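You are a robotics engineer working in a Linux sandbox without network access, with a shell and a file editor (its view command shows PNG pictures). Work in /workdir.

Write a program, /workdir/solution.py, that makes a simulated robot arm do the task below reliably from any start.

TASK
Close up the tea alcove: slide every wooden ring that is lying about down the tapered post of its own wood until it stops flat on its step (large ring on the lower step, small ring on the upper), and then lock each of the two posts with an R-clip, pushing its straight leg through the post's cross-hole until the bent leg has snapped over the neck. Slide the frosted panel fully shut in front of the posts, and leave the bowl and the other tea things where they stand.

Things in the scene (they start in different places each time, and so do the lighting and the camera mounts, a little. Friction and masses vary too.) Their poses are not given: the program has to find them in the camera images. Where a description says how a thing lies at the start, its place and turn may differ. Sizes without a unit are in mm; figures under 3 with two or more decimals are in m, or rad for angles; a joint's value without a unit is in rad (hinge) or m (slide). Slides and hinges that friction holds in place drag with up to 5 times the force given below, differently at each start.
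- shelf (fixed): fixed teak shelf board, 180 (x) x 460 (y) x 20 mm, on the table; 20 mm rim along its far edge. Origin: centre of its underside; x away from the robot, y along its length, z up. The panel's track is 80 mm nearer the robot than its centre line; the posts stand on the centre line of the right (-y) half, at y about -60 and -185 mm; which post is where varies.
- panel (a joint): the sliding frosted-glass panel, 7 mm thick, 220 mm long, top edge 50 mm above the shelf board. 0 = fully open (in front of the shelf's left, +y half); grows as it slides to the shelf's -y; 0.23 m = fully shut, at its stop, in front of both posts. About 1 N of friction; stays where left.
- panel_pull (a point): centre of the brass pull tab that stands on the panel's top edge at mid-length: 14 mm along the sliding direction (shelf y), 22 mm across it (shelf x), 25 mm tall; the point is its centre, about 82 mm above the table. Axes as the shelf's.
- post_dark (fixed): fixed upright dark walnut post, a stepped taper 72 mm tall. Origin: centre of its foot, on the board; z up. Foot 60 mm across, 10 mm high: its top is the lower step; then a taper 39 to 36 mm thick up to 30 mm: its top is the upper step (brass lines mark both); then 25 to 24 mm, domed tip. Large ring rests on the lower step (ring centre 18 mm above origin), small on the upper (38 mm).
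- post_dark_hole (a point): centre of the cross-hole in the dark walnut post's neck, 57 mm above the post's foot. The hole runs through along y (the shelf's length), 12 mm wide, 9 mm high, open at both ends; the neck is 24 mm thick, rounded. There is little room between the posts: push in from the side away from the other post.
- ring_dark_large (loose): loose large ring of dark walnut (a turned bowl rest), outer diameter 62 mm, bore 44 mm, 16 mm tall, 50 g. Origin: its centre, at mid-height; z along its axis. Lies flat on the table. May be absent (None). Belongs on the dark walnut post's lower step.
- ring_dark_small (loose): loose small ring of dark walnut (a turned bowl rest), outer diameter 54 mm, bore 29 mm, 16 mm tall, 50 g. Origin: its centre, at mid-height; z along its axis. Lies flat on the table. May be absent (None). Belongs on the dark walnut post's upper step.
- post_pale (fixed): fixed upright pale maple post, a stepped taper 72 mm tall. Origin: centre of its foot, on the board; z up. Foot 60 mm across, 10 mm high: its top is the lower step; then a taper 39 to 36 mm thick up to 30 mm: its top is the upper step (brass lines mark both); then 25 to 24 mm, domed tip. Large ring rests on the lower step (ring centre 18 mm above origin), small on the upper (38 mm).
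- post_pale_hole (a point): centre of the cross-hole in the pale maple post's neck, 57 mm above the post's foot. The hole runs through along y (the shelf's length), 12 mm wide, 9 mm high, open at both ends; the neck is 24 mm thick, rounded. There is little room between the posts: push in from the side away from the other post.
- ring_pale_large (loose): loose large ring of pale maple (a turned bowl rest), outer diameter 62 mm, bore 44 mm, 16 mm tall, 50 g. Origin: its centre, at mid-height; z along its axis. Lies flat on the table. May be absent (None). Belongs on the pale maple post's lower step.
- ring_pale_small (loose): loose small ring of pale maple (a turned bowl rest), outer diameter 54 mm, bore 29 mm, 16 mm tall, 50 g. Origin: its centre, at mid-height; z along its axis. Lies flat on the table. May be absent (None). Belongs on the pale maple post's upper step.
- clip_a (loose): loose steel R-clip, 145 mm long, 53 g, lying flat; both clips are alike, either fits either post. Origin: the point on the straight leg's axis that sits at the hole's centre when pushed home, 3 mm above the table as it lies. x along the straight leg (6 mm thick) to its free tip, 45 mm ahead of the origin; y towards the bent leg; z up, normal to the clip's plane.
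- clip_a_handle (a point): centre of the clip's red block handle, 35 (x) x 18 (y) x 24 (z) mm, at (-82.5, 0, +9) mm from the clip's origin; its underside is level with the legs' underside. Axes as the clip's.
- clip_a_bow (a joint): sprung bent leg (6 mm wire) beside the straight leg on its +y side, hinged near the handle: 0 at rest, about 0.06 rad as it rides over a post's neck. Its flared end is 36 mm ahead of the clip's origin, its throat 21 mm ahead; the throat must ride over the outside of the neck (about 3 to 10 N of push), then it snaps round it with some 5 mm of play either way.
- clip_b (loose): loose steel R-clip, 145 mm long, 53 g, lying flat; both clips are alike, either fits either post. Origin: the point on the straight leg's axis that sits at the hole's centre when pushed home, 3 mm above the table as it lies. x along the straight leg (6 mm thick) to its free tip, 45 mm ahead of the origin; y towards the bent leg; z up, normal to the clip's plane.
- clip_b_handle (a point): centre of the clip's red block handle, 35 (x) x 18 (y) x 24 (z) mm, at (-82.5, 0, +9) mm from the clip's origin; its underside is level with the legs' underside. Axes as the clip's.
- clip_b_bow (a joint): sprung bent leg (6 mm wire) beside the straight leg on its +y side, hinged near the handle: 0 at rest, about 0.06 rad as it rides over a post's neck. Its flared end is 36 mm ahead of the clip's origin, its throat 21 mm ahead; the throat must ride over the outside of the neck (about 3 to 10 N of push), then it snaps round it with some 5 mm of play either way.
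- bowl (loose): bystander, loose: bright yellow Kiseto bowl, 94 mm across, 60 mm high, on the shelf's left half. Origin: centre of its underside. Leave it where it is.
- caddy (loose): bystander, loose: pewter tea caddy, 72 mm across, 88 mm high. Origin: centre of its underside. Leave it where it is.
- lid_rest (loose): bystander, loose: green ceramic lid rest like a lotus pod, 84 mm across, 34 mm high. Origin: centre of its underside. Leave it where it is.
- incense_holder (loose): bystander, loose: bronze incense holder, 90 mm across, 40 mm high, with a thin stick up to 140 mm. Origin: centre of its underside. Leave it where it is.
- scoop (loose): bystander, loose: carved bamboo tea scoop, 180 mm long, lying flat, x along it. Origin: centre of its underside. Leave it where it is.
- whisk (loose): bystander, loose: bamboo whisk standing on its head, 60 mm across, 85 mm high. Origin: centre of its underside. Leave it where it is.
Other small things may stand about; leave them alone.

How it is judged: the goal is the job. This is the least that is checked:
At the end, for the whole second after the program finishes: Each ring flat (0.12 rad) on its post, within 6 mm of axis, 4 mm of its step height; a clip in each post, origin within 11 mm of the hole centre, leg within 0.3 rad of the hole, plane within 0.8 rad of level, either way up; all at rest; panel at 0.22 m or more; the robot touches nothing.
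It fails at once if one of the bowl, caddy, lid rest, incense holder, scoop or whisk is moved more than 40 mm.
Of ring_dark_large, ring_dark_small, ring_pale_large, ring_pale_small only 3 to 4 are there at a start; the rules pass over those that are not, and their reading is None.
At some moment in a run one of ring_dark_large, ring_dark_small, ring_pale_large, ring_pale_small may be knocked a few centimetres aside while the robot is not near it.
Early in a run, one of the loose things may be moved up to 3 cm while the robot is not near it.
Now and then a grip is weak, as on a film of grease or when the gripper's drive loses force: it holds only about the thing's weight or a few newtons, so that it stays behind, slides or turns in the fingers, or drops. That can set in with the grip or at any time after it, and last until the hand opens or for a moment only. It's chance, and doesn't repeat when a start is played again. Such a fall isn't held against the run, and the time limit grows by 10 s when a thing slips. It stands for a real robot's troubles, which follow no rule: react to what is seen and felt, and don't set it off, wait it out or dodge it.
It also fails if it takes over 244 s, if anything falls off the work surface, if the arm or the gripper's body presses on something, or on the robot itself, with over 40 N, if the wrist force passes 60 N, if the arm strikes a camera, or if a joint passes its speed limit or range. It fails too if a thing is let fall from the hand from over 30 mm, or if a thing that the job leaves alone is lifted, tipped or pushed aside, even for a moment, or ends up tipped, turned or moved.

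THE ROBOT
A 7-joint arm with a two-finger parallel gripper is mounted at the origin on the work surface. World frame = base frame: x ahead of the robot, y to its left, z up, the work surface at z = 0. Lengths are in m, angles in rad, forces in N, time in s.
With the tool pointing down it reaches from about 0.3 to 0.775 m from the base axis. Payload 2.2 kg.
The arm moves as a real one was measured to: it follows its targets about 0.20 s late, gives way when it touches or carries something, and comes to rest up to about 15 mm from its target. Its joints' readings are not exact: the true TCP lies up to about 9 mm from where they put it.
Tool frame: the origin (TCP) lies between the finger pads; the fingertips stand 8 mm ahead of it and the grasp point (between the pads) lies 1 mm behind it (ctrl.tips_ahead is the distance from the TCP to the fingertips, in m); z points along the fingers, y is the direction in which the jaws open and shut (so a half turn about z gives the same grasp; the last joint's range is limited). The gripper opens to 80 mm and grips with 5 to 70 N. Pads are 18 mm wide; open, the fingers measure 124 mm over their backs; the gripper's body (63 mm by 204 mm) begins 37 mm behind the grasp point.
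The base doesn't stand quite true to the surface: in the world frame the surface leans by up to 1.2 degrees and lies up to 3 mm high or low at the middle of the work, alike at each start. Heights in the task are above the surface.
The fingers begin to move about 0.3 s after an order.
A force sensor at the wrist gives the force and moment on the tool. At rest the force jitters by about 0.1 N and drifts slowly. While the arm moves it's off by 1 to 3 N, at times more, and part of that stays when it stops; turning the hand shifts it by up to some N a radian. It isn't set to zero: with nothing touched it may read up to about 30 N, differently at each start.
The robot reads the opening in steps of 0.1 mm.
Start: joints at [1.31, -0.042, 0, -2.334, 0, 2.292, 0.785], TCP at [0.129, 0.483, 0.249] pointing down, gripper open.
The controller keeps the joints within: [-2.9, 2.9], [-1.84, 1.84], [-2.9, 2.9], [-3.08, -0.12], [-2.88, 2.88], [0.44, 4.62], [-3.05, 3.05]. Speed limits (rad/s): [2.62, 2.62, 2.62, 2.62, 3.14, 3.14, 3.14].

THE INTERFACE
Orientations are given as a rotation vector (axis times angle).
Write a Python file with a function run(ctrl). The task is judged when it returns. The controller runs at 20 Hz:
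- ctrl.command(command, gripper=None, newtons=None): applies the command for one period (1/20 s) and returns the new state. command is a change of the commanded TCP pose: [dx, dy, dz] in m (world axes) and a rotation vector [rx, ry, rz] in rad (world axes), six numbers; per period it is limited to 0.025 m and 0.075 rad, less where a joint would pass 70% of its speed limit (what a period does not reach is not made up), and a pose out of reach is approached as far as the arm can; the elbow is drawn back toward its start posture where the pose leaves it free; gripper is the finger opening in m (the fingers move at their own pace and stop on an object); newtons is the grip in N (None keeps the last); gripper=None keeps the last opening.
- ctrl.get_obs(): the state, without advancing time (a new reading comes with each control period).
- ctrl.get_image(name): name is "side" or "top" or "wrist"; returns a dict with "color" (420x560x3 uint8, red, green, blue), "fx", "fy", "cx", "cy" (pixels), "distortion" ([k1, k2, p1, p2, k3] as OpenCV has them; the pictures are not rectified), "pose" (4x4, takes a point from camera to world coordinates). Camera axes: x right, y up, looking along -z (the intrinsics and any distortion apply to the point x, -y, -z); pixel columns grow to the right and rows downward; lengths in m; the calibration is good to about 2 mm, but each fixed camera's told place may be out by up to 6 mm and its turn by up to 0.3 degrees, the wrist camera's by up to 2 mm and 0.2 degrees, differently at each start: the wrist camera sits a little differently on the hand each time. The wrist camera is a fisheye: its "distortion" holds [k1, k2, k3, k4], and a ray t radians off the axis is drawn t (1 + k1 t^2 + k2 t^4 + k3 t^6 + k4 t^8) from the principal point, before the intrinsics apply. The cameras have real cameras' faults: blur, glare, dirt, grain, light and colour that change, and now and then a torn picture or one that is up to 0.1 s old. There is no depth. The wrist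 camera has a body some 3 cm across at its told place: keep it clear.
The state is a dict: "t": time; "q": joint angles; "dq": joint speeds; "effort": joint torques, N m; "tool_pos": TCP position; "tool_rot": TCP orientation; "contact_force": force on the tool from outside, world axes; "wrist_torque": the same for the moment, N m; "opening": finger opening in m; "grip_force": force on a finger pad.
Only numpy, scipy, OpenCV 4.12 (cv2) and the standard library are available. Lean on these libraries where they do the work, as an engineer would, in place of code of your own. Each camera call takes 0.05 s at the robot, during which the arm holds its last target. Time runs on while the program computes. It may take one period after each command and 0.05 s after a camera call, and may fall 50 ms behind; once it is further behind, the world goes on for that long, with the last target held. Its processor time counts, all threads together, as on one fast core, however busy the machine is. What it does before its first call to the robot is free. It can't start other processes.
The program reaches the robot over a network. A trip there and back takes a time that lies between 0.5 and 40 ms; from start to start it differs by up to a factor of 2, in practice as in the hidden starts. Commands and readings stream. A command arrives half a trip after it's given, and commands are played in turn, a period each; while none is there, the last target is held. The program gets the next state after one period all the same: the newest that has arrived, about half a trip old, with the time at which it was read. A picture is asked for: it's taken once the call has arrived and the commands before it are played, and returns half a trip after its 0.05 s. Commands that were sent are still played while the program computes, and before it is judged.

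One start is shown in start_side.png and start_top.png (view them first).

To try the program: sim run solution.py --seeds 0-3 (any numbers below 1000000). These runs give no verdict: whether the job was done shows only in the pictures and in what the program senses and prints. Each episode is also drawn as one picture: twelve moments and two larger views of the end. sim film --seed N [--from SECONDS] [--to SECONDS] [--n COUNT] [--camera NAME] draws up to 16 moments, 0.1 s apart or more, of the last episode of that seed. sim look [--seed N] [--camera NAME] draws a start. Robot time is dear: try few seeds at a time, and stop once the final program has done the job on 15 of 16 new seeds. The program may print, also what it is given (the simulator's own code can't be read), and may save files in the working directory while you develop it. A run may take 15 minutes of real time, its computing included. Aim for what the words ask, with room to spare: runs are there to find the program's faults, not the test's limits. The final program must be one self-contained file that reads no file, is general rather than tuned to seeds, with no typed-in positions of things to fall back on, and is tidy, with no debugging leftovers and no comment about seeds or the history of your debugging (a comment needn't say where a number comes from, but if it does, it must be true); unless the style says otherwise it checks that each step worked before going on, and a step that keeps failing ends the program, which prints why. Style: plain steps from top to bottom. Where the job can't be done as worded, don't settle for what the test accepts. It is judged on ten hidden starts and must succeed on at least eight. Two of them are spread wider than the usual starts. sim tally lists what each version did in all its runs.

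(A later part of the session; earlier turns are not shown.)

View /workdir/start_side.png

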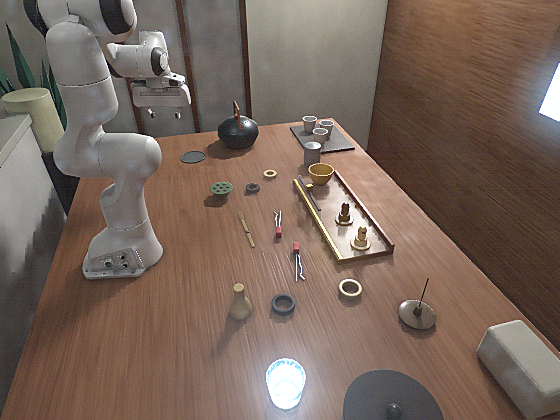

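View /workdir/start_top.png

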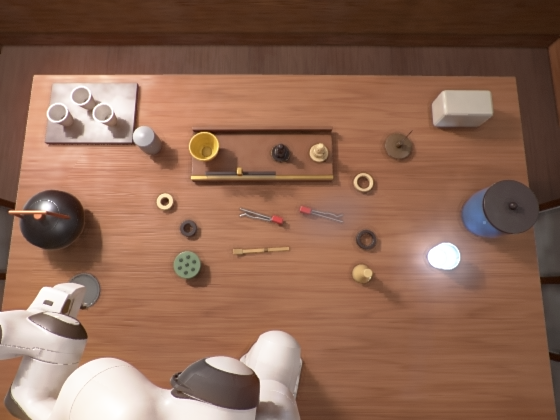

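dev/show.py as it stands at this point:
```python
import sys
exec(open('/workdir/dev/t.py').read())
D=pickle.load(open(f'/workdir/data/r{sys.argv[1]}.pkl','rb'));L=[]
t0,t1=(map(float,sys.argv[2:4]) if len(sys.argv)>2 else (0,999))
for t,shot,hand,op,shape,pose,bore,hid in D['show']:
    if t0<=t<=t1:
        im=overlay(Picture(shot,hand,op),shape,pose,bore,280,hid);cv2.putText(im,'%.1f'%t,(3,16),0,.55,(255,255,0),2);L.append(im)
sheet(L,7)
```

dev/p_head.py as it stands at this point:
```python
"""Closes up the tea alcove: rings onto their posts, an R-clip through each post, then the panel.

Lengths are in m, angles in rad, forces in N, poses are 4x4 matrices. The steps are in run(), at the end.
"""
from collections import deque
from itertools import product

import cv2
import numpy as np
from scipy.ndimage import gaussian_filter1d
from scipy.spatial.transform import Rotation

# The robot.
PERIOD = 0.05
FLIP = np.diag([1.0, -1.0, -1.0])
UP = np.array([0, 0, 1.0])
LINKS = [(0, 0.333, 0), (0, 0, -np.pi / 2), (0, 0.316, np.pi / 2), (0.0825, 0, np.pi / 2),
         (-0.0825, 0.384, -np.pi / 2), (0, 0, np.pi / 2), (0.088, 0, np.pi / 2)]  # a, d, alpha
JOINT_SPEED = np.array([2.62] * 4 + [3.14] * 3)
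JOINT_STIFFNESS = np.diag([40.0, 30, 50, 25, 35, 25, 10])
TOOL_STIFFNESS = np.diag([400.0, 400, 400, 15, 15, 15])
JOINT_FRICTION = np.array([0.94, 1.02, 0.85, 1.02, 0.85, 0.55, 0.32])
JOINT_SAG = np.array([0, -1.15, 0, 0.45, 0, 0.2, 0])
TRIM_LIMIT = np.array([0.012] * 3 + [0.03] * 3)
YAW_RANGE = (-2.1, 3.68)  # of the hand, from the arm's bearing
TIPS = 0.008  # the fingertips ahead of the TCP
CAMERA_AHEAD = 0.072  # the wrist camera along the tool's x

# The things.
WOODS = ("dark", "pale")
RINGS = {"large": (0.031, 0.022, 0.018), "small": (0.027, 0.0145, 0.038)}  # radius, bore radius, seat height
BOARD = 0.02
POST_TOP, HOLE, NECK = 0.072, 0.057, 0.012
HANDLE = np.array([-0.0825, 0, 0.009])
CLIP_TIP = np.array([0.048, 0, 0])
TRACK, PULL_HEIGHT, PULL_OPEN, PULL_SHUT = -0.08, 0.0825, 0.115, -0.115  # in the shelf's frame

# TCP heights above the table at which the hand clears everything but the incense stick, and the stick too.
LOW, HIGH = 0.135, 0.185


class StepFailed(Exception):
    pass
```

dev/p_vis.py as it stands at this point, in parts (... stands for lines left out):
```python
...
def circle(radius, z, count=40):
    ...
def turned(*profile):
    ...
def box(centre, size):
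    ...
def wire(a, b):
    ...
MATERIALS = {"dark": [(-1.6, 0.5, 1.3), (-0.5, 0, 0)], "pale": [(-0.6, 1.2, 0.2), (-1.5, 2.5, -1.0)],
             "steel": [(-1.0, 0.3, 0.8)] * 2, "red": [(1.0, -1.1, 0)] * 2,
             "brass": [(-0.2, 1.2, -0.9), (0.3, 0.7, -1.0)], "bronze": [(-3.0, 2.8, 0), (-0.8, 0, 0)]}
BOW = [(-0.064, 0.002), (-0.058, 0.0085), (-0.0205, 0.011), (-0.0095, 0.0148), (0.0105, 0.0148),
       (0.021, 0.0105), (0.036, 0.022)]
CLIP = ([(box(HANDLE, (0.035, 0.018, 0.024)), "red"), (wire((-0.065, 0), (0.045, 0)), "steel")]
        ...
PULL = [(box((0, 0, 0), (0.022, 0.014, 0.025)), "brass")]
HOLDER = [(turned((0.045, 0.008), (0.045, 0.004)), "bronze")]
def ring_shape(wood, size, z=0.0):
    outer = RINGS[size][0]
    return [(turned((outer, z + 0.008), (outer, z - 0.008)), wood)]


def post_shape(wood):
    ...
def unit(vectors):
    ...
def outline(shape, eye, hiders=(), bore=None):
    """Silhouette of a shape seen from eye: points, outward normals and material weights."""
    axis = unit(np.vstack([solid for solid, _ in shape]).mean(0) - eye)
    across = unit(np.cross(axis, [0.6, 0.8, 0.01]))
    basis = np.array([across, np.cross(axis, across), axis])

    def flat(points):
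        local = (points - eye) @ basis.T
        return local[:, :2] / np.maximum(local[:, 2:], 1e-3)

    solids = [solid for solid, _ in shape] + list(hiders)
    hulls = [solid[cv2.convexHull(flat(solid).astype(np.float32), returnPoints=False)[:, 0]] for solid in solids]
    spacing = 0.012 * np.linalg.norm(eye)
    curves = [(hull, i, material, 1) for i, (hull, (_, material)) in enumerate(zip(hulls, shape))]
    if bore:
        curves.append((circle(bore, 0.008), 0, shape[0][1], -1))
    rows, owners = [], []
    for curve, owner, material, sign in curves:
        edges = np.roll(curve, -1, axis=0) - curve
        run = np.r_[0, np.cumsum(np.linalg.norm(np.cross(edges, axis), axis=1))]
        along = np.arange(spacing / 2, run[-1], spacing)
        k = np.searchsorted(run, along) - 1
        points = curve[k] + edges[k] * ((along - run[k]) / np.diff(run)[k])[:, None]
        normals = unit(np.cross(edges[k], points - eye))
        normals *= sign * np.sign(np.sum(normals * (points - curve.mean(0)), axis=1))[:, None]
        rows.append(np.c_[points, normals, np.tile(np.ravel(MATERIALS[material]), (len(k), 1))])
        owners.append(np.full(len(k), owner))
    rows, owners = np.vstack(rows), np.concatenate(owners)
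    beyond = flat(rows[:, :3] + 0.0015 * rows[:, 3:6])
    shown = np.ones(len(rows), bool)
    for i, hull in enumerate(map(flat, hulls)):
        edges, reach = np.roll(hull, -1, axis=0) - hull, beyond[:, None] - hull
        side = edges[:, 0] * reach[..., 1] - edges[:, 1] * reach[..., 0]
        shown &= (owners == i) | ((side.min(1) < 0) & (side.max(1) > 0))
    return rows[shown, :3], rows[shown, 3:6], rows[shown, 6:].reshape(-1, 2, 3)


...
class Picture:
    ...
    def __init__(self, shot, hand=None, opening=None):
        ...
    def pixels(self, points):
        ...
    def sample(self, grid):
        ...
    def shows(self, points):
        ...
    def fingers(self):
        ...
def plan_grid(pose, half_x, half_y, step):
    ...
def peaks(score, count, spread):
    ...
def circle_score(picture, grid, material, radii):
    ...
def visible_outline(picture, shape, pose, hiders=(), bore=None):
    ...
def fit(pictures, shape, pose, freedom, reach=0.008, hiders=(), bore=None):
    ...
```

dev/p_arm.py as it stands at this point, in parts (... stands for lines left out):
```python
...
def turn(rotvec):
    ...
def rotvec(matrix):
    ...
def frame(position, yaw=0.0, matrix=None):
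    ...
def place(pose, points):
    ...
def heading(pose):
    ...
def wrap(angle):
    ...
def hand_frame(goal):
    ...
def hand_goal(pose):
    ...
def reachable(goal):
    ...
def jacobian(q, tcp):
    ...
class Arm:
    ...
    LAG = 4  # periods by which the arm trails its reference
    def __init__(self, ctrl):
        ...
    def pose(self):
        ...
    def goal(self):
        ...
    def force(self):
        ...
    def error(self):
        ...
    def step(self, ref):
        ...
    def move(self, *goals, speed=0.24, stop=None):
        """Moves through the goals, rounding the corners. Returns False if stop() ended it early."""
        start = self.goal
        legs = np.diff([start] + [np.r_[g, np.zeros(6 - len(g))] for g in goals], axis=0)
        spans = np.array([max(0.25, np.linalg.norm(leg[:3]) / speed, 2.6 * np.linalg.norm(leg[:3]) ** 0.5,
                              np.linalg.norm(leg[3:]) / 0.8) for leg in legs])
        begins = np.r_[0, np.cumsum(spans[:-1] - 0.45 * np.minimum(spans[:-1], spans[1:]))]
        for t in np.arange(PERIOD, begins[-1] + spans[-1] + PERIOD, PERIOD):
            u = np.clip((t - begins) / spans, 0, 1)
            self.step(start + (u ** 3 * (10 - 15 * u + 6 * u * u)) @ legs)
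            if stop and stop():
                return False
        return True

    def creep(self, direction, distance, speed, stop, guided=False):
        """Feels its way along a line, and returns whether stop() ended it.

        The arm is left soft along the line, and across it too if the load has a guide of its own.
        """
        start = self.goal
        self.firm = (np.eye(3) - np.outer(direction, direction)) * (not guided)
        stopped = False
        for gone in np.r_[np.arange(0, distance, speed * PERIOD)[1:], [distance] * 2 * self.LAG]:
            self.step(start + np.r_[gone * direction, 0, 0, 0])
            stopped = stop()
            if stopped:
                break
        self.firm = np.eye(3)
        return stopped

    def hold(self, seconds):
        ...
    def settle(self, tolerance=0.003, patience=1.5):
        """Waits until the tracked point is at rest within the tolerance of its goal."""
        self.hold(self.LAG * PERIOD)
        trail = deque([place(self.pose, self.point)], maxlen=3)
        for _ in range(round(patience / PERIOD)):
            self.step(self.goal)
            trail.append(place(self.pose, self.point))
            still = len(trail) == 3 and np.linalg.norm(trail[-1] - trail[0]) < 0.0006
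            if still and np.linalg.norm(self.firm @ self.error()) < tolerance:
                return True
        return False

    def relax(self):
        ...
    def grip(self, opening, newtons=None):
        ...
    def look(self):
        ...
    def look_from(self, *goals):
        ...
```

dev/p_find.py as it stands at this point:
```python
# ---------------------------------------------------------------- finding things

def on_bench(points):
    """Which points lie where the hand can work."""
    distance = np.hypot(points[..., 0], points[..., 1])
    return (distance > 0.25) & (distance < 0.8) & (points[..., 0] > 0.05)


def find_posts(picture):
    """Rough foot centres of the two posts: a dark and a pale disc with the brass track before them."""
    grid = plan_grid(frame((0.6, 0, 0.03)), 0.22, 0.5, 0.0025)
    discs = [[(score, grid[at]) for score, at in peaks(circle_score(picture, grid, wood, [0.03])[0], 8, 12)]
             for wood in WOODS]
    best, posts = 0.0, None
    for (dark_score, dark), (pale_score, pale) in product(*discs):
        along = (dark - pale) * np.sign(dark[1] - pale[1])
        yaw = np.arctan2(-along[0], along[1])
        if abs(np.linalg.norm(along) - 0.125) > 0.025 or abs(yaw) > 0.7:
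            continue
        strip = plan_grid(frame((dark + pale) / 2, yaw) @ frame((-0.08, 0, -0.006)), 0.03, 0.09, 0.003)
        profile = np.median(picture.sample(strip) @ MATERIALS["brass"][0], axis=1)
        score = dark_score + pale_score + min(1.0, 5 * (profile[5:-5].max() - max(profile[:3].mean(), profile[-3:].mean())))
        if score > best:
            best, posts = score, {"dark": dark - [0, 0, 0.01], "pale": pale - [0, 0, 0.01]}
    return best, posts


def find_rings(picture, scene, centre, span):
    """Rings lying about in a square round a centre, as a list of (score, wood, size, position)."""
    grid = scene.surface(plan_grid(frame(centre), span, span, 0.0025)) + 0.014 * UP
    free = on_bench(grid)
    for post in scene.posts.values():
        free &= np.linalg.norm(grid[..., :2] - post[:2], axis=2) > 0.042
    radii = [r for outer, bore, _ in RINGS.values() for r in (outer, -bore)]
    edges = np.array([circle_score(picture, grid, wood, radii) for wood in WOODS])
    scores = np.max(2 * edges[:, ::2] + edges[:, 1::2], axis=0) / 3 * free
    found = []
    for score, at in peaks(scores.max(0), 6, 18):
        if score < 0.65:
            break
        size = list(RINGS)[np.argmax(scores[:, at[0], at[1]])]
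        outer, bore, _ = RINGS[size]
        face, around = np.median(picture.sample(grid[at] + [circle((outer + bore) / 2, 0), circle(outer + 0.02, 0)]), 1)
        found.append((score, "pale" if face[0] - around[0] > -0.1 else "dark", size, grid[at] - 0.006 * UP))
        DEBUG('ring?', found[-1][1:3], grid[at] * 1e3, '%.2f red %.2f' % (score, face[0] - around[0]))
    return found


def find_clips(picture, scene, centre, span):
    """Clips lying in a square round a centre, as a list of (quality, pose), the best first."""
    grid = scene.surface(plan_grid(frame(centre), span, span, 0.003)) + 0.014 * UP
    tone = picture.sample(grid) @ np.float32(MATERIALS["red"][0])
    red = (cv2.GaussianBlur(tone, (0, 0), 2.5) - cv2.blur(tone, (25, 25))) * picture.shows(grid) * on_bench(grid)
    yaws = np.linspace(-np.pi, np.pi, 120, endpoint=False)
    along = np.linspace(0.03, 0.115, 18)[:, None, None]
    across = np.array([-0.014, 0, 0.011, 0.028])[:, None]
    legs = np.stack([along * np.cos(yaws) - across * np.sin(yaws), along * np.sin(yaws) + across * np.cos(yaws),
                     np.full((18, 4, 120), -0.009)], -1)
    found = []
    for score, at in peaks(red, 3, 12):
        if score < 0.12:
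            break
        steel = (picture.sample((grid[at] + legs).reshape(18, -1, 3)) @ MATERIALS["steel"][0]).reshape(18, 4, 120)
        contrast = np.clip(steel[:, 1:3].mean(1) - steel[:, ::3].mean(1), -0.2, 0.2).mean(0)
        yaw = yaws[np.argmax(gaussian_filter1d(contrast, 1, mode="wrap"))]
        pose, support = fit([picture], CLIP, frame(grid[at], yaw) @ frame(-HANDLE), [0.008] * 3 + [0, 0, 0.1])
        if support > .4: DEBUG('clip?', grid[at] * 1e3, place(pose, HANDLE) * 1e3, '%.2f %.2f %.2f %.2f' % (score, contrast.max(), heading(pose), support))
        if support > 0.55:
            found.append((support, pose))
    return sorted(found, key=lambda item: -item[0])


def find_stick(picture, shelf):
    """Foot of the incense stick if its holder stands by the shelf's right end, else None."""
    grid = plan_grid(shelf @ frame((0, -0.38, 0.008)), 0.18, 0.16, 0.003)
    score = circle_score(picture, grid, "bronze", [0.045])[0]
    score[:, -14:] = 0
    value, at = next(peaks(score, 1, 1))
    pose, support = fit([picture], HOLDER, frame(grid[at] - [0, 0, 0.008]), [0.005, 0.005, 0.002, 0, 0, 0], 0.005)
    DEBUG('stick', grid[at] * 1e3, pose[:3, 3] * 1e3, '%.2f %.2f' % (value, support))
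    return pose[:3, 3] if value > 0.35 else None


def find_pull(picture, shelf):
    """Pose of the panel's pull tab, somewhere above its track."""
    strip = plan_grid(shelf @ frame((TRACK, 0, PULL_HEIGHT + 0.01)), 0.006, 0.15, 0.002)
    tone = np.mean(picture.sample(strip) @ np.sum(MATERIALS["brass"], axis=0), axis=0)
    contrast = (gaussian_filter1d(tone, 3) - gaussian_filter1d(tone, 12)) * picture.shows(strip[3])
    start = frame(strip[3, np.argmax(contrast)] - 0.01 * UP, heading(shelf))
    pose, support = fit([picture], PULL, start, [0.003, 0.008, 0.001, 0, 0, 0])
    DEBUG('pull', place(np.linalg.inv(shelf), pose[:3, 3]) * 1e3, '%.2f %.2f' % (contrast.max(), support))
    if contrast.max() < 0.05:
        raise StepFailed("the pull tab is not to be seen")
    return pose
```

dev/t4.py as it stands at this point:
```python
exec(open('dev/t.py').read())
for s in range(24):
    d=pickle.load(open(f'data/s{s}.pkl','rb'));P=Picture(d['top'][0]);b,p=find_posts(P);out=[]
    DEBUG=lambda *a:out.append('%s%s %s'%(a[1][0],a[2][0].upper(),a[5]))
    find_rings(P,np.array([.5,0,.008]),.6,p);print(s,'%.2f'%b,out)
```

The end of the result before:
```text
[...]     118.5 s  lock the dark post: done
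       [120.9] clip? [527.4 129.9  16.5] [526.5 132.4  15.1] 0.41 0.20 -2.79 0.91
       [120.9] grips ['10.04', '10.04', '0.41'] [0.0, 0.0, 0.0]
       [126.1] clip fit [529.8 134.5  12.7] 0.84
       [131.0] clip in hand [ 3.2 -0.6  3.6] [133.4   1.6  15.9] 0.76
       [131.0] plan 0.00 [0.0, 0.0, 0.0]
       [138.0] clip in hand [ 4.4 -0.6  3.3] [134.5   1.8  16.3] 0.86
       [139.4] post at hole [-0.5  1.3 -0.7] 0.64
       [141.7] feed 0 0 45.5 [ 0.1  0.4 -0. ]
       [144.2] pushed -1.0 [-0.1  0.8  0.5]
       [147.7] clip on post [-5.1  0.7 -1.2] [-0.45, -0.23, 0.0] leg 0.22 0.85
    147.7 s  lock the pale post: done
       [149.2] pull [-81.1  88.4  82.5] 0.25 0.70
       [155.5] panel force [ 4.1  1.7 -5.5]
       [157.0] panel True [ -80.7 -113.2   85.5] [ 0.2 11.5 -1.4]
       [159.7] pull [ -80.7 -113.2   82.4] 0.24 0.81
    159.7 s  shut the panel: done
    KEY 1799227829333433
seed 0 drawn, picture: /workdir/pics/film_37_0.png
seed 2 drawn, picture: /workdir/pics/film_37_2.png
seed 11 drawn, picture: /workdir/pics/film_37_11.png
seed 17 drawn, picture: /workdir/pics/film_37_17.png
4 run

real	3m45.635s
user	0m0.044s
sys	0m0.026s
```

```bash
cd /workdir; cat > dev/t5.py <<'E'
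exec(open('dev/t.py').read())
np.set_printoptions(precision=3)
D=pickle.load(open('data/r17.pkl','rb'))
for o in D['obs'][:150:4]: print('%.2f'%o['t'],o['tool_pos'],o['dq']/JOINT_SPEED)
for s in (17,2,0,11,20):
    D=pickle.load(open(f'data/r{s}.pkl','rb'));op=np.array([o['opening'] for o in D['obs'] if o['grip_force']>20]);u,c=np.unique(op.round(4),return_counts=True);print(s,(u[c>25]*1e3).round(1))
E
python3 dev/t5.py; python3 dev/show.py 11
```

View /workdir/m.png

```text
0.19 [0.129 0.483 0.25 ] [-0.001 -0.     0.     0.    -0.     0.001 -0.001]
0.39 [0.129 0.483 0.25 ] [-0.002 -0.012 -0.007 -0.013 -0.001  0.    -0.001]
0.59 [0.133 0.478 0.25 ] [-0.016 -0.027 -0.011 -0.037  0.001  0.007 -0.   ]
0.79 [0.143 0.466 0.247] [-0.041 -0.052 -0.036 -0.083  0.001  0.02  -0.   ]
0.99 [0.164 0.441 0.243] [-0.085 -0.099 -0.069 -0.136 -0.014  0.027  0.001]
1.19 [0.197 0.4   0.238] [-0.138 -0.128 -0.096 -0.171 -0.035  0.036  0.004]
1.39 [0.238 0.345 0.231] [-0.205 -0.122 -0.13  -0.163 -0.063  0.039  0.   ]
1.59 [0.285 0.279 0.223] [-0.248 -0.072 -0.174 -0.105 -0.066  0.043 -0.058]
1.79 [0.334 0.206 0.215] [-0.27   0.004 -0.177 -0.021 -0.035  0.052 -0.082]
1.99 [0.378 0.135 0.207] [-0.212  0.152 -0.158  0.109 -0.     0.042 -0.076]
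2.19 [0.425 0.069 0.201] [-0.172  0.233 -0.119  0.204  0.146  0.008 -0.128]
2.39 [0.467 0.009 0.194] [-0.181  0.254 -0.029  0.226  0.157  0.    -0.098]
2.59 [ 0.504 -0.04   0.187] [-0.152  0.226  0.002  0.219  0.102 -0.027 -0.044]
2.79 [ 0.53  -0.074  0.18 ] [-0.141  0.162  0.061  0.183  0.062 -0.041 -0.003]
2.99 [ 0.548 -0.094  0.175] [-0.112  0.095  0.064  0.107  0.021 -0.02  -0.   ]
3.19 [ 0.556 -0.103  0.171] [-0.052  0.033  0.043  0.046 -0.    -0.01   0.011]
3.39 [ 0.561 -0.101  0.17 ] [-0.039 -0.001  0.048  0.003  0.     0.     0.012]
3.59 [ 0.561 -0.101  0.169] [-0.057 -0.003  0.047 -0.001 -0.001  0.005  0.001]
3.79 [ 0.56  -0.103  0.169] [-0.05  -0.009  0.051 -0.001 -0.02   0.     0.016]
4.08 [ 0.56  -0.102  0.17 ] [-0.037 -0.003  0.034  0.    -0.016 -0.002 -0.   ]
4.28 [ 0.56  -0.112  0.17 ] [-0.116  0.014  0.035  0.03   0.001 -0.011 -0.058]
4.47 [ 0.557 -0.156  0.172] [-0.194  0.047  0.005  0.08   0.001 -0.028 -0.14 ]
4.67 [ 0.554 -0.208  0.173] [-0.16   0.061  0.031  0.096 -0.    -0.028 -0.104]
4.88 [ 0.554 -0.233  0.171] [-0.049  0.038  0.021  0.05  -0.    -0.008 -0.031]
5.08 [ 0.558 -0.234  0.17 ] [-0.011  0.003  0.027  0.004 -0.001 -0.     0.   ]
5.28 [ 0.558 -0.233  0.169] [-0.036 -0.003  0.028 -0.    -0.012 -0.001  0.   ]
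5.56 [ 0.557 -0.235  0.17 ] [-0.033  0.002  0.033  0.005 -0.017 -0.001 -0.   ]
5.76 [ 0.557 -0.244  0.171] [-0.109  0.031  0.038  0.063  0.    -0.025 -0.05 ]
5.96 [ 0.552 -0.287  0.173] [-0.174  0.091  0.006  0.157 -0.    -0.054 -0.119]
6.16 [ 0.548 -0.338  0.174] [-0.146  0.116  0.033  0.183  0.001 -0.058 -0.087]
6.36 [ 0.55  -0.368  0.171] [-0.051  0.069  0.012  0.097 -0.    -0.024 -0.033]
6.56 [ 0.554 -0.372  0.17 ] [-0.     0.015  0.014  0.025 -0.    -0.008 -0.001]
6.76 [ 0.557 -0.37   0.17 ] [-0.016 -0.001  0.013  0.001 -0.008  0.001  0.001]
7.11 [ 0.555 -0.373  0.17 ] [-0.008 -0.008  0.014  0.    -0.011 -0.004  0.   ]
7.31 [ 0.557 -0.372  0.179] [-0.011 -0.037  0.017 -0.001 -0.015 -0.017  0.01 ]
7.51 [ 0.555 -0.373  0.187] [-0.013 -0.039  0.006 -0.045 -0.022  0.     0.032]
7.71 [ 0.542 -0.368  0.187] [ 0.001 -0.118 -0.001 -0.194 -0.024  0.055  0.155]
7.91 [ 0.509 -0.352  0.192] [ 0.01  -0.28  -0.024 -0.364 -0.04   0.065  0.276]
17 [14.  14.2 52.1 61.4 61.7]
2 [13.9 34.4 52.4 53.3 61. ]
0 [13.9 34.3 34.4 52.2]
11 [13.9 17.7 34.6 53.1 53.5 60.1]
20 [13.9 34.6 52.5 60.3 60.8]
```

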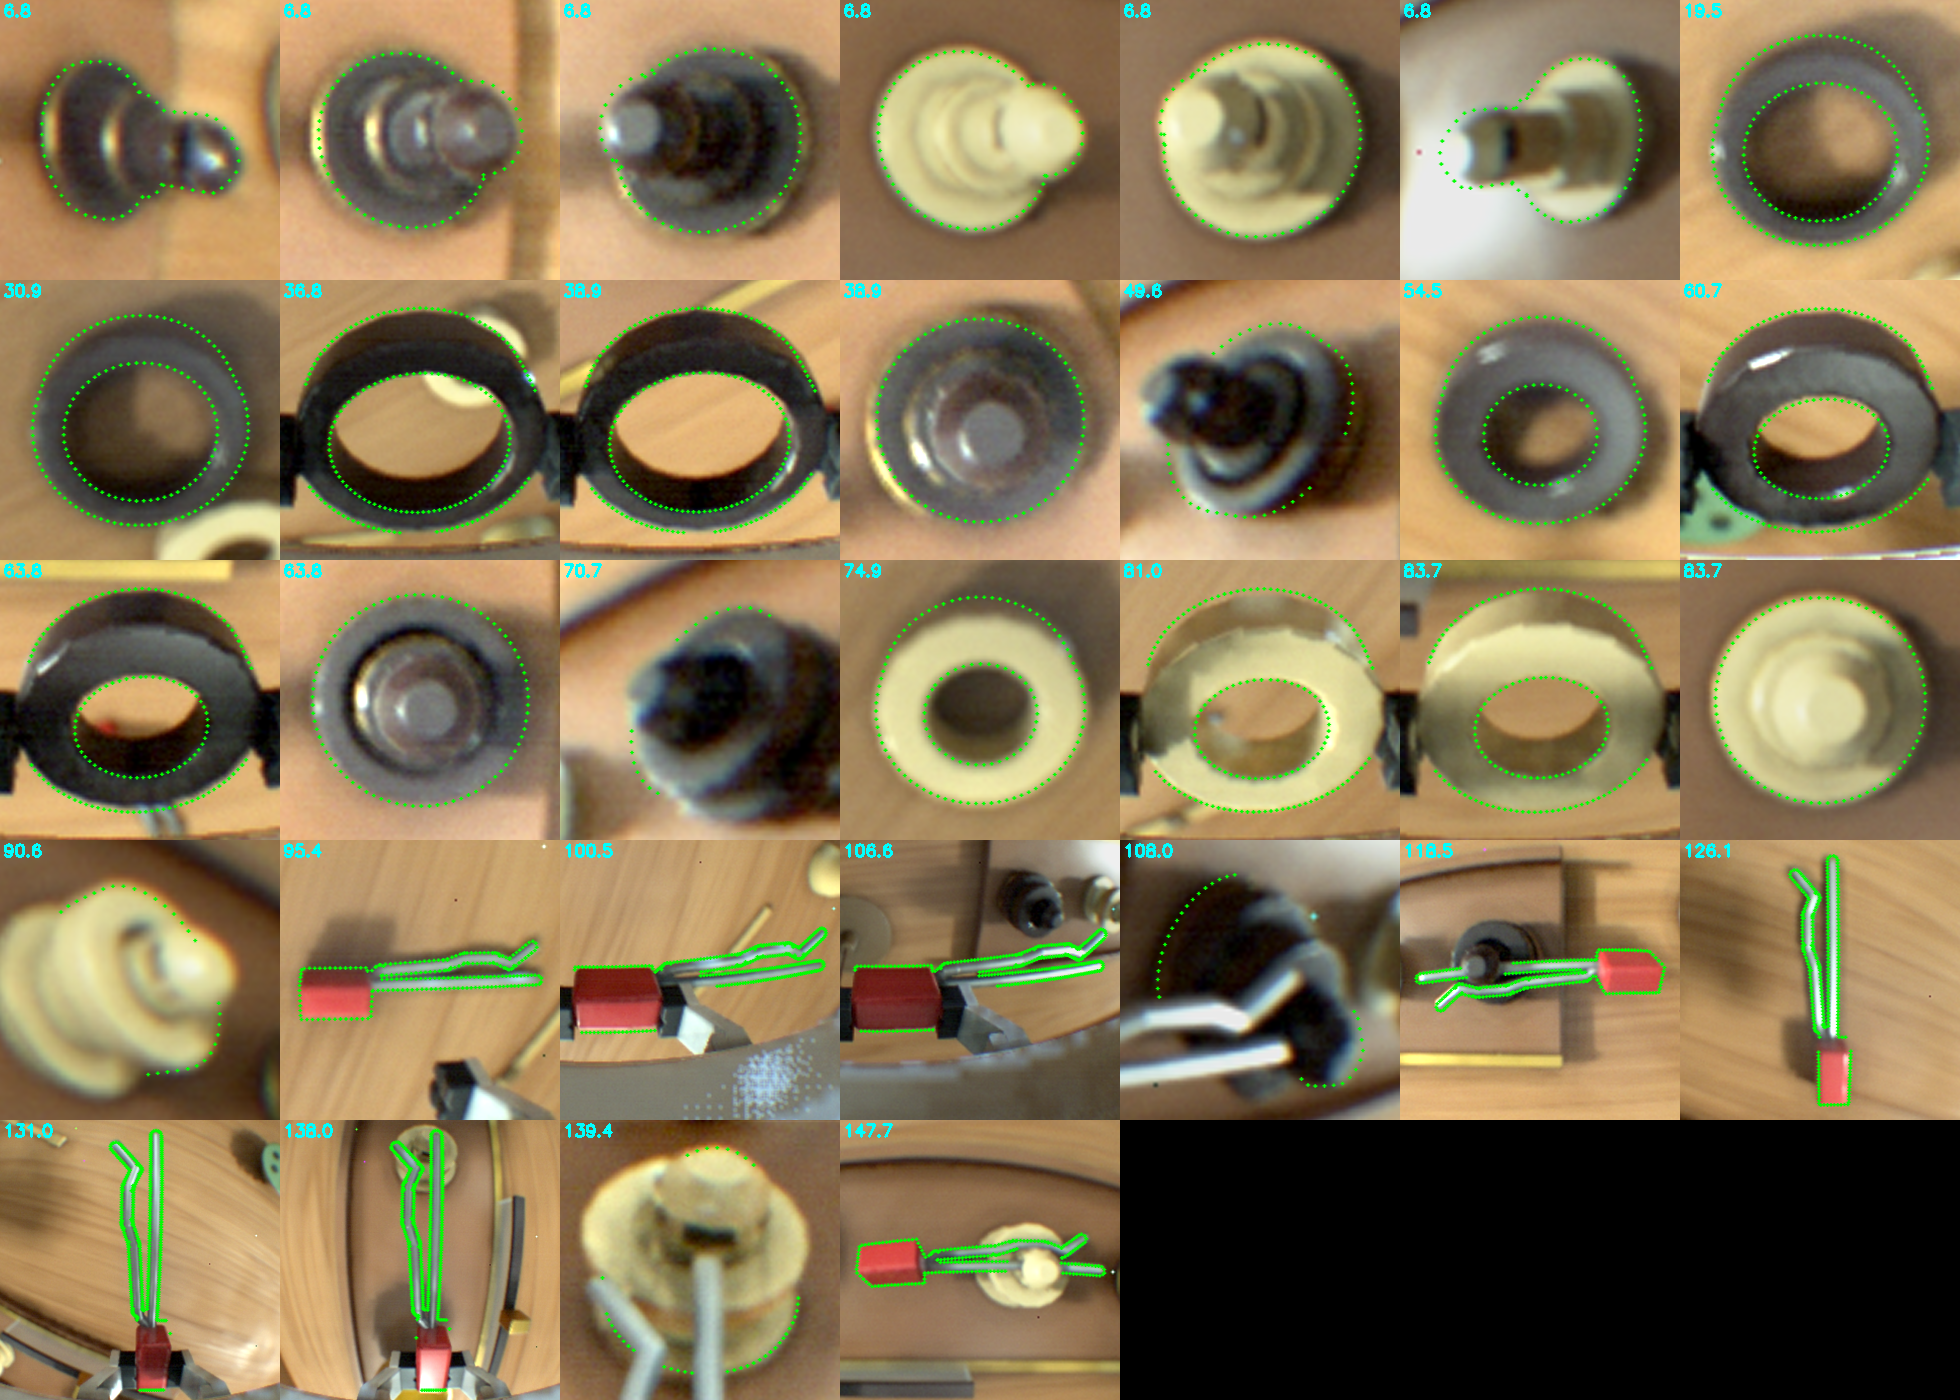

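```bash
cd /workdir; cat > dev/t5.py <<'E'
exec(open('dev/t.py').read())
np.set_printoptions(precision=2)
D=pickle.load(open('data/r17.pkl','rb'))
for o in D['obs'][145:260:3]: print('%.2f'%o['t'],(o['tool_pos']*1e3).round(),o['q'],o['dq']/JOINT_SPEED)
S=[]
for s in (17,2,0,11,20):
    for t,shot,hand,op,shape,pose,bore,hid in pickle.load(open(f'data/r{s}.pkl','rb'))['show']:
        if bore and op<.07: S.append((s,Picture(shot,hand,op),shape[0][1],'large' if bore>.02 else 'small',pose))
for do,db,h in ((0,0,.008),(-.0005,0,.008),(-.0005,-.0005,.008),(-.0005,0,.0072),(-.0008,0,.0075),(-.0005,.0005,.0075)):
    R=[]
    for s,p,wood,size,pose in S:
        r,b,_=RINGS[size];sh=[(turned((r+do,h),(r+do,-h)),wood)]
        for i in range(2): pose,sup=fit([p],sh,pose,[.004,.002,.003,.02,.15,0],.004,bore=b+db)
        H=np.linalg.inv(p.hand)@pose;R.append([s,wood=='pale',size=='large',H[0,3]*1e3,H[2,3]*1e3,sup])
    R=np.array(R);print(do,db,h,[R[(R[:,1]==w)&(R[:,2]==l),3:].mean(0) for w in (0,1) for l in (0,1)],np.array([R[R[:,0]==s,4].mean() for s in (17,2,0,11,20)]))
E
python3 dev/t5.py
```

```text
7.76 [ 536. -365.  187.] [-0.47  0.46 -0.14 -1.81  0.07  2.27  0.24] [-0.   -0.16 -0.   -0.24 -0.02  0.06  0.19]
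7.91 [ 509. -352.  192.] [-0.47  0.37 -0.14 -1.94  0.05  2.3   0.35] [ 0.01 -0.28 -0.02 -0.36 -0.04  0.06  0.28]
8.06 [ 470. -335.  202.] [-0.46  0.25 -0.16 -2.09  0.03  2.33  0.49] [ 0.   -0.34 -0.03 -0.41 -0.05  0.06  0.31]
8.21 [ 430. -315.  212.] [-0.46  0.12 -0.17 -2.24  0.01  2.35  0.63] [ 0.   -0.31 -0.02 -0.36 -0.05  0.04  0.27]
8.36 [ 400. -297.  218.] [-0.47  0.01 -0.17 -2.36 -0.01  2.36  0.73] [-0.02 -0.22  0.   -0.24 -0.01  0.03  0.15]
8.51 [ 382. -288.  221.] [-0.47 -0.05 -0.17 -2.43 -0.01  2.37  0.78] [-0.01 -0.1  -0.   -0.11 -0.    0.02  0.05]
8.66 [ 376. -283.  222.] [-0.48 -0.08 -0.17 -2.46 -0.01  2.38  0.79] [-0.01 -0.03  0.01 -0.05 -0.    0.02  0.02]
8.81 [ 374. -282.  221.] [-0.49 -0.08 -0.16 -2.47 -0.01  2.39  0.79] [-0.02  0.    0.01 -0.01 -0.    0.   -0.  ]
8.96 [ 373. -283.  220.] [-0.49 -0.08 -0.16 -2.47 -0.01  2.39  0.79] [-0.02  0.01  0.01  0.01  0.   -0.    0.  ]
9.11 [ 373. -284.  220.] [-0.5  -0.08 -0.15 -2.46 -0.01  2.39  0.79] [-0.02  0.01  0.02  0.01  0.   -0.01 -0.  ]
9.34 [ 374. -284.  220.] [-0.51 -0.08 -0.14 -2.46 -0.01  2.39  0.79] [-0.02  0.    0.02  0.    0.    0.   -0.  ]
9.49 [ 374. -284.  220.] [-0.51 -0.08 -0.14 -2.46 -0.01  2.39  0.79] [-0.01 -0.    0.01 -0.    0.    0.    0.  ]
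9.64 [ 376. -279.  220.] [-0.52 -0.08 -0.12 -2.47 -0.01  2.39  0.79] [ 0.   -0.02  0.07 -0.03  0.    0.   -0.  ]
9.79 [ 383. -260.  219.] [-0.51 -0.09 -0.08 -2.48 -0.01  2.39  0.79] [ 0.03 -0.04  0.12 -0.05  0.    0.    0.  ]
9.94 [ 396. -226.  219.] [-0.48 -0.11 -0.04 -2.51 -0.01  2.39  0.79] [ 0.13 -0.06  0.12 -0.06  0.    0.01  0.  ]
10.09 [ 414. -175.  220.] [-0.42 -0.13  0.02 -2.53 -0.01  2.4   0.79] [ 0.18 -0.05  0.16 -0.04  0.02  0.01  0.  ]
10.24 [ 431. -118.  221.] [-0.34 -0.14  0.08 -2.54  0.    2.4   0.79] [ 0.19 -0.01  0.15  0.    0.02  0.   -0.  ]
10.39 [444. -66. 222.] [-0.28 -0.14  0.13 -2.53  0.01  2.4   0.79] [0.16 0.02 0.11 0.04 0.01 0.   0.  ]
10.54 [457. -29. 223.] [-0.22 -0.12  0.17 -2.5   0.01  2.4   0.79] [ 0.11  0.07  0.06  0.09 -0.   -0.01 -0.  ]
10.69 [466.  -6. 222.] [-0.19 -0.09  0.18 -2.48  0.01  2.39  0.79] [ 0.06  0.05  0.02  0.05  0.   -0.   -0.  ]
10.84 [469.   1. 220.] [-0.18 -0.08  0.18 -2.47  0.01  2.39  0.79] [-0.    0.02 -0.    0.01  0.    0.   -0.02]
10.99 [470.  -1. 220.] [-0.18 -0.08  0.18 -2.46  0.01  2.39  0.78] [ 0.    0.   -0.01  0.01 -0.   -0.02 -0.01]
11.14 [471.  -2. 221.] [-0.17 -0.08  0.17 -2.46  0.01  2.38  0.78] [ 0.02  0.   -0.02 -0.    0.   -0.   -0.  ]
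11.38 [470.  -0. 220.] [-0.16 -0.08  0.16 -2.46  0.01  2.39  0.78] [ 0.02  0.   -0.01 -0.01  0.    0.   -0.  ]
11.53 [469.   1. 220.] [-0.15 -0.08  0.16 -2.46  0.01  2.39  0.78] [ 0.03 -0.01 -0.02 -0.01  0.    0.   -0.  ]
11.68 [467.   9. 220.] [-0.14 -0.08  0.16 -2.47  0.01  2.39  0.78] [ 0.09 -0.03 -0.   -0.03 -0.    0.    0.  ]
11.82 [461.  34. 220.] [-0.09 -0.1   0.17 -2.49  0.02  2.39  0.78] [ 0.13 -0.05  0.06 -0.06  0.02  0.01 -0.  ]
11.97 [448.  77. 219.] [-0.03 -0.12  0.2  -2.51  0.03  2.39  0.78] [ 0.19 -0.06  0.11 -0.06  0.03  0.   -0.  ]
12.12 [429. 131. 220.] [ 0.05 -0.14  0.25 -2.53  0.04  2.39  0.78] [ 0.22 -0.04  0.13 -0.03  0.02  0.    0.  ]
12.28 [407. 185. 222.] [ 0.14 -0.15  0.3  -2.54  0.05  2.4   0.78] [ 0.21 -0.    0.11  0.    0.    0.01  0.  ]
12.43 [387. 230. 222.] [ 0.21 -0.15  0.33 -2.53  0.05  2.4   0.78] [ 0.16  0.04  0.07  0.06  0.   -0.   -0.  ]
12.57 [377. 264. 224.] [ 0.26 -0.12  0.35 -2.5   0.05  2.39  0.77] [ 0.1   0.07  0.03  0.08 -0.01 -0.02  0.  ]
12.72 [372. 282. 222.] [ 0.29 -0.1   0.36 -2.47  0.04  2.39  0.77] [ 0.04  0.04 -0.    0.03 -0.01 -0.   -0.  ]
12.88 [372. 284. 220.] [ 0.3  -0.08  0.35 -2.47  0.04  2.39  0.77] [ 0.03  0.02 -0.04  0.01  0.    0.   -0.03]
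13.03 [374. 284. 220.] [ 0.32 -0.08  0.33 -2.46  0.04  2.39  0.76] [ 0.04  0.01 -0.05  0.01  0.   -0.01 -0.01]
13.18 [375. 284. 221.] [ 0.33 -0.08  0.32 -2.46  0.04  2.39  0.76] [ 0.04  0.   -0.04 -0.   -0.   -0.   -0.  ]
13.89 [373. 284. 219.] [ 0.36 -0.08  0.29 -2.46  0.03  2.39  0.76] [ 0.01  0.   -0.01 -0.   -0.    0.    0.  ]
14.04 [374. 283. 220.] [ 0.37 -0.08  0.28 -2.46  0.03  2.39  0.76] [ 0.03 -0.02 -0.05 -0.01 -0.    0.    0.  ]
14.19 [374. 276. 220.] [ 0.38 -0.09  0.26 -2.48  0.03  2.39  0.76] [ 0.02 -0.05 -0.06 -0.06 -0.    0.01  0.02]
0 0 0.008 [array([-2.64, 11.17,  0.76]), array([-2.32, 10.1 ,  0.72]), array([-2.83, 10.4 ,  0.78]), array([-3.41,  9.94,  0.8 ])] [ 9.72 10.4  10.88 11.16 10.12]
-0.0005 0 0.008 [array([-1.73, 10.05,  0.75]), array([-1.55,  9.15,  0.73]), array([-2.05,  9.43,  0.78]), array([-2.59,  8.99,  0.82])] [ 8.65  9.43  9.93 10.22  9.06]
-0.0005 -0.0005 0.008 [array([-1.41,  9.73,  0.74]), array([-1.17,  8.79,  0.7 ]), array([-1.49,  8.8 ,  0.77]), array([-2.16,  8.5 ,  0.79])] [8.12 8.97 9.44 9.74 8.69]
-0.0005 0 0.0072 [array([-1.15,  9.11,  0.77]), array([-1.16,  8.42,  0.74]), array([-1.54,  8.67,  0.79]), array([-2.38,  8.57,  0.81])] [8.14 8.5  9.11 9.48 8.36]
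-0.0008 0 0.0075 [array([-0.77,  8.71,  0.77]), array([-0.88,  8.18,  0.74]), array([-1.25,  8.38,  0.78]), array([-1.94,  8.1 ,  0.82])] [7.73 8.26 8.78 8.98 8.12]
-0.0005 0.0005 0.0075 [array([-1.66,  9.74,  0.78]), array([-1.82,  9.29,  0.75]), array([-2.28,  9.6 ,  0.79]), array([-2.86,  9.17,  0.83])] [ 8.85  9.5   9.79 10.1   9.23]
```

```bash
cd /workdir; grep 'ring?' log.txt | head -12; cat > dev/t5.py <<'E'
exec(open('dev/t.py').read())
np.set_printoptions(precision=2)
D=pickle.load(open('data/r17.pkl','rb'))
for o in D['obs'][260:400:6]: print('%.2f'%o['t'],(o['tool_pos']*1e3).round(),o['q'])
E
python3 dev/t5.py
```

```text
       [13.2] ring? ('dark', 'large') [ 466.5 -276.2   18.2] 0.89 red -0.63
       [13.2] ring? ('pale', 'small') [ 261.5 -298.7   18.2] 0.65 red -0.03
       [13.2] ring? ('pale', 'small') [422.9 252.7  18.2] 0.95 red 0.45
       [13.2] ring? ('pale', 'small') [417.3 260.   18.2] 0.96 red 0.43
       [13.2] ring? ('pale', 'large') [554.8 367.5  18.2] 0.94 red 0.34
       [13.2] ring? ('pale', 'small') [402.5 262.5  18.2] 0.96 red 0.25
       [13.2] ring? ('pale', 'large') [537.5 372.5  18.2] 0.92 red 0.28
       [13.2] ring? ('dark', 'large') [ 452.5 -257.5   18.2] 0.78 red -0.46
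       [20.5] ring? ('dark', 'large') [ 469.  -273.7   18.2] 0.92 red -0.67
       [47.3] ring? ('pale', 'large') [497.3 375.   18.2] 0.95 red 0.48
       [47.3] ring? ('pale', 'small') [414.8 260.   18.2] 0.75 red 0.44
       [72.9] ring? ('pale', 'small') [417.3 260.   18.2] 0.97 red 0.42
14.24 [373. 272. 219.] [ 0.38 -0.1   0.25 -2.49  0.03  2.39  0.77]
14.54 [362. 217. 214.] [ 0.38 -0.2   0.17 -2.61  0.05  2.4   0.82]
14.84 [336. 116. 209.] [ 0.27 -0.39  0.07 -2.81  0.05  2.4   0.89]
15.14 [295. -13. 205.] [-0.   -0.61 -0.05 -2.99 -0.04  2.37  0.92]
15.44 [ 257. -112.  201.] [-0.11 -0.72 -0.4  -3.04 -0.36  2.34  1.05]
15.74 [ 230. -186.  198.] [-0.26 -0.67 -0.55 -3.   -0.44  2.37  1.05]
16.04 [ 219. -219.  193.] [-0.31 -0.6  -0.6  -2.96 -0.44  2.39  1.06]
16.34 [ 218. -224.  192.] [-0.31 -0.58 -0.6  -2.94 -0.44  2.39  1.07]
16.64 [ 217. -226.  191.] [-0.31 -0.57 -0.6  -2.94 -0.44  2.4   1.07]
16.94 [ 216. -229.  190.] [-0.32 -0.56 -0.61 -2.94 -0.45  2.4   1.07]
17.24 [ 215. -232.  190.] [-0.32 -0.56 -0.61 -2.93 -0.45  2.4   1.07]
17.54 [ 215. -234.  189.] [-0.32 -0.55 -0.61 -2.93 -0.45  2.41  1.07]
18.06 [ 214. -235.  189.] [-0.32 -0.55 -0.61 -2.93 -0.46  2.41  1.07]
18.36 [ 218. -235.  190.] [-0.31 -0.54 -0.61 -2.93 -0.46  2.42  1.07]
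18.66 [ 275. -227.  198.] [-0.17 -0.43 -0.6  -2.83 -0.35  2.46  1.04]
18.96 [ 360. -222.  200.] [-0.03 -0.2  -0.54 -2.64 -0.12  2.48  0.87]
19.26 [ 406. -219.  192.] [-0.02 -0.05 -0.47 -2.52 -0.05  2.48  0.81]
19.56 [ 408. -225.  190.] [-0.07 -0.03 -0.43 -2.5  -0.04  2.47  0.79]
19.86 [ 406. -228.  190.] [-0.12 -0.03 -0.39 -2.5  -0.03  2.47  0.77]
20.16 [ 405. -231.  190.] [-0.16 -0.02 -0.36 -2.49 -0.02  2.47  0.77]
20.46 [ 405. -233.  190.] [-0.2  -0.02 -0.32 -2.49 -0.02  2.47  0.76]
20.83 [ 408. -235.  190.] [-0.23 -0.01 -0.29 -2.48 -0.01  2.47  0.76]
21.13 [ 443. -251.  196.] [-0.26  0.07 -0.25 -2.36  0.03  2.44  0.73]
21.43 [ 469. -257.  163.] [-0.29  0.21 -0.21 -2.28  0.07  2.48  0.71]
```

```bash
cd /workdir; cat > dev/ed.py <<'E'
class F:
    def __init__(s,n): s.p=f'/workdir/dev/p_{n}.py'; s.s=open(s.p).read()
    def sub(s,a,b):
        assert s.s.count(a)==1,(s.s.count(a),a); s.s=s.s.replace(a,b); open(s.p,'w').write(s.s)
    def between(s,a,b,new):
        i=s.s.index(a); j=s.s.index(b,i) if b else len(s.s); s.s=s.s[:i]+new+s.s[j:]; open(s.p,'w').write(s.s)
H,A,V,D,J=map(F,('head','arm','vis','find','job'))
E
python3 - <<'E'
exec(open('dev/ed.py').read())
H.sub('''RINGS = {"large": (0.031, 0.022, 0.018), "small": (0.027, 0.0145, 0.038)}  # radius, bore radius, seat height''',
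'''# Radius (across the flats of the faceted rim), bore radius, height of the centre when seated.
RINGS = {"large": (0.0303, 0.022, 0.018), "small": (0.0263, 0.0145, 0.038)}''')
V.sub("(outer, z + 0.008), (outer, z - 0.008)","(outer, z + 0.0075), (outer, z - 0.0075)"); V.sub("circle(bore, 0.008)","circle(bore, 0.0075)")
A.between("    def move(","    def creep(",'''    def move(self, *goals, speed=0.4, stop=None):
        """Moves through the goals, rounding the corners and the base. Returns False if stop() ended it early."""
        path = np.array([self.goal] + [np.r_[goal, np.zeros(6 - len(goal))] for goal in goals])
        legs = np.diff(path, axis=0)
        lengths, angles = np.linalg.norm(legs[:, :3], axis=1), np.linalg.norm(legs[:, 3:], axis=1)
        cruises = np.maximum(lengths / speed, angles / 1.25)
        ramps = np.clip(np.maximum(1.3 * np.sqrt(lengths), 0.6 * np.sqrt(angles)), 0.12, min(0.55, 0.2 + speed))
        spans = np.maximum(cruises, ramps) + ramps
        begins = np.r_[0, np.cumsum(spans[:-1] - np.minimum(ramps[:-1], ramps[1:]))]
        times = np.arange(PERIOD, begins[-1] + spans[-1] + PERIOD, PERIOD)[:, None] - begins
        shares = np.cumsum(np.sin(np.pi / 2 * np.clip(np.minimum(times, spans - times) / ramps, 0, 1)) ** 2, axis=0)
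        nearest = min(0.42, np.min(np.hypot(path[:, 0], path[:, 1])))
        for ref in path[0] + shares / shares[-1] @ legs:
            ref[:2] *= max(1, nearest / np.hypot(*ref[:2]))
            self.step(ref)
            if stop and stop():
                return False
        return True

''')
A.sub('''                return True
        return False

    def relax''','''                break
        # A large trim at rest means that the controller has cut a command short: correct its assumed target.
        excess = self.trim - np.clip(self.trim, -TRIM_LIMIT / 2.5, TRIM_LIMIT / 2.5)
        self.target = frame(self.target[:3, 3] - excess[:3], matrix=turn(-excess[3:]) @ self.target[:3, :3])
        self.trim -= excess

    def relax''')
D.sub("distance > 0.25","distance > 0.32")
D.between("def find_stick","def find_pull",'''def find_stick(picture, centre, span):
    """The incense holder in a square round a centre, as (quality, foot of its stick)."""
    grid = plan_grid(frame(centre + 0.008 * UP), span, span, 0.003)
    rim, smaller = circle_score(picture, grid, "bronze", [0.045, 0.028])
    found = []
    for score, at in peaks(rim - 0.5 * np.maximum(smaller, 0), 3, 10):
        pose, support = fit([picture], HOLDER, frame(grid[at] - 0.008 * UP), [0.005, 0.005, 0.002, 0, 0, 0], 0.005)
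        DEBUG('stick?', pose[:3, 3] * 1e3, '%.2f %.2f %.2f' % (rim[at], smaller[at], support))
        found.append((score * support, pose[:3, 3]))
    return max(found, key=lambda item: item[0])


''')
E
cat > dev/t6.py <<'E'
exec(open('dev/t.py').read())
for s in range(24):
    d=pickle.load(open(f'data/s{s}.pkl','rb'));P=Picture(d['top'][0]);b,p=find_posts(P);o=min(p.values(),key=lambda v:v[1]);out=[]
    DEBUG=lambda *a:out.append('%s %s'%(a[1][:2].round(),a[2]))
    find_stick(P,o+[0,-.25,-.02],.19);print(s,out)
for s in (17,2,0,11,20):
    D=pickle.load(open(f'data/r{s}.pkl','rb'));b,p=find_posts(Picture(D['pics'][0][1]));o=min(p.values(),key=lambda v:v[1]);out=[]
    P=pic([v for v in D['pics'] if v[0]=='wrist'][2][1:]);find_stick(P,o+[0,-.25,-.018],.19);print(s,out)
E
python3 dev/t6.py
```

```text
0 ['[ 742. -358.] 0.82 0.14 1.00', '[ 799. -578.] 0.38 0.08 0.35', '[ 827. -583.] 0.25 0.06 0.27']
1 ['[ 711. -380.] 0.77 0.07 1.00', '[ 522. -272.] 0.45 0.00 0.37', '[ 792. -562.] 0.20 0.07 0.27']
2 ['[ 688. -431.] 0.73 0.05 0.88', '[ 616. -339.] 0.40 0.06 0.53', '[ 601. -367.] 0.36 0.08 0.43']
3 ['[ 673. -455.] 0.67 0.24 0.89', '[ 798. -586.] 0.35 0.09 0.41', '[ 453. -307.] 0.18 -0.04 0.12']
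4 ['[ 690. -388.] 0.76 0.18 0.94', '[ 465. -368.] 0.48 -0.08 0.36', '[ 787. -581.] 0.44 0.05 0.40']
5 ['[ 702. -432.] 0.69 0.10 0.90', '[ 556. -416.] 0.30 0.05 0.29', '[ 533. -383.] 0.29 0.05 0.17']
6 ['[ 695. -426.] 0.77 -0.03 0.94', '[ 545. -285.] 0.39 0.02 0.37', '[ 575. -288.] 0.38 0.00 0.45']
7 ['[ 702. -419.] 0.74 -0.01 1.00', '[ 796. -579.] 0.43 0.09 0.34', '[ 487. -366.] 0.36 0.03 0.17']
8 ['[ 689. -404.] 0.72 0.14 1.00', '[ 794. -583.] 0.46 0.11 0.28', '[ 824. -587.] 0.36 0.10 0.39']
9 ['[ 665. -435.] 0.46 0.08 0.85', '[ 607. -212.] 0.31 0.00 0.32', '[ 628. -292.] 0.30 -0.12 0.24']
10 ['[ 693. -364.] 0.76 0.19 0.94', '[ 607. -291.] 0.41 0.14 0.38', '[ 795. -576.] 0.39 0.14 0.33']
11 ['[ 697. -363.] 0.59 0.12 0.82', '[ 787. -580.] 0.38 0.05 0.43', '[ 817. -583.] 0.30 0.08 0.20']
12 ['[ 702. -433.] 0.81 -0.01 1.00', '[ 567. -399.] 0.38 0.09 0.38', '[ 598. -403.] 0.33 0.13 0.28']
13 ['[ 715. -383.] 0.70 0.34 0.88', '[ 574. -371.] 0.34 0.05 0.39', '[ 553. -344.] 0.32 0.06 0.33']
14 ['[ 689. -398.] 0.65 0.16 0.79', '[ 437. -408.] 0.44 0.01 0.45', '[ 791. -574.] 0.37 0.03 0.36']
15 ['[ 709. -393.] 0.77 0.01 1.00', '[ 795. -573.] 0.45 0.11 0.28', '[ 824. -581.] 0.31 0.04 0.33']
16 ['[ 716. -409.] 0.83 0.14 1.00', '[ 812. -587.] 0.41 0.05 0.33', '[ 532. -421.] 0.38 0.09 0.30']
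17 ['[ 623. -420.] 0.66 -0.00 0.99', '[ 786. -573.] 0.41 0.04 0.27', '[ 802. -689.] 0.31 0.03 0.24']
18 ['[ 655. -419.] 0.64 0.19 0.99', '[ 525. -375.] 0.31 -0.12 0.23', '[ 527. -410.] 0.26 -0.16 0.18']
19 ['[ 706. -380.] 0.76 0.12 0.94', '[ 493. -672.] 0.49 0.16 0.25', '[ 803. -567.] 0.42 0.03 0.27']
20 ['[ 638. -408.] 0.76 0.08 1.00', '[ 499. -710.] 0.42 -0.24 0.30', '[ 795. -585.] 0.43 0.12 0.22']
21 ['[ 693. -373.] 0.79 0.15 1.00', '[ 799. -575.] 0.43 0.04 0.27', '[ 568. -398.] 0.30 0.06 0.18']
22 ['[ 674. -434.] 0.83 -0.03 1.00', '[ 790. -584.] 0.38 -0.00 0.20', '[ 586. -334.] 0.36 0.09 0.37']
23 ['[ 682. -451.] 0.70 0.01 1.00', '[ 792. -586.] 0.43 0.02 0.20', '[ 556. -448.] 0.36 0.09 0.44']
17 ['[ 632. -437.] 0.62 -0.01 0.77', '[ 460. -671.] 0.46 0.04 0.32', '[ 801. -597.] 0.35 -0.23 0.17']
2 ['[ 691. -454.] 0.55 -0.00 0.96', '[ 614. -369.] 0.57 0.18 0.30', '[ 587. -368.] 0.39 0.07 0.26']
0 ['[ 744. -373.] 0.69 0.02 0.94', '[ 803. -590.] 0.34 -0.04 0.20', '[ 555. -287.] 0.25 -0.03 0.14']
11 ['[ 711. -376.] 0.62 0.03 0.84', '[ 804. -597.] 0.47 -0.33 0.28', '[ 478. -327.] 0.26 -0.01 0.32']
20 ['[ 639. -412.] 0.78 0.03 0.77', '[ 461. -669.] 0.55 0.01 0.35', '[ 801. -595.] 0.38 -0.20 0.17']
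```

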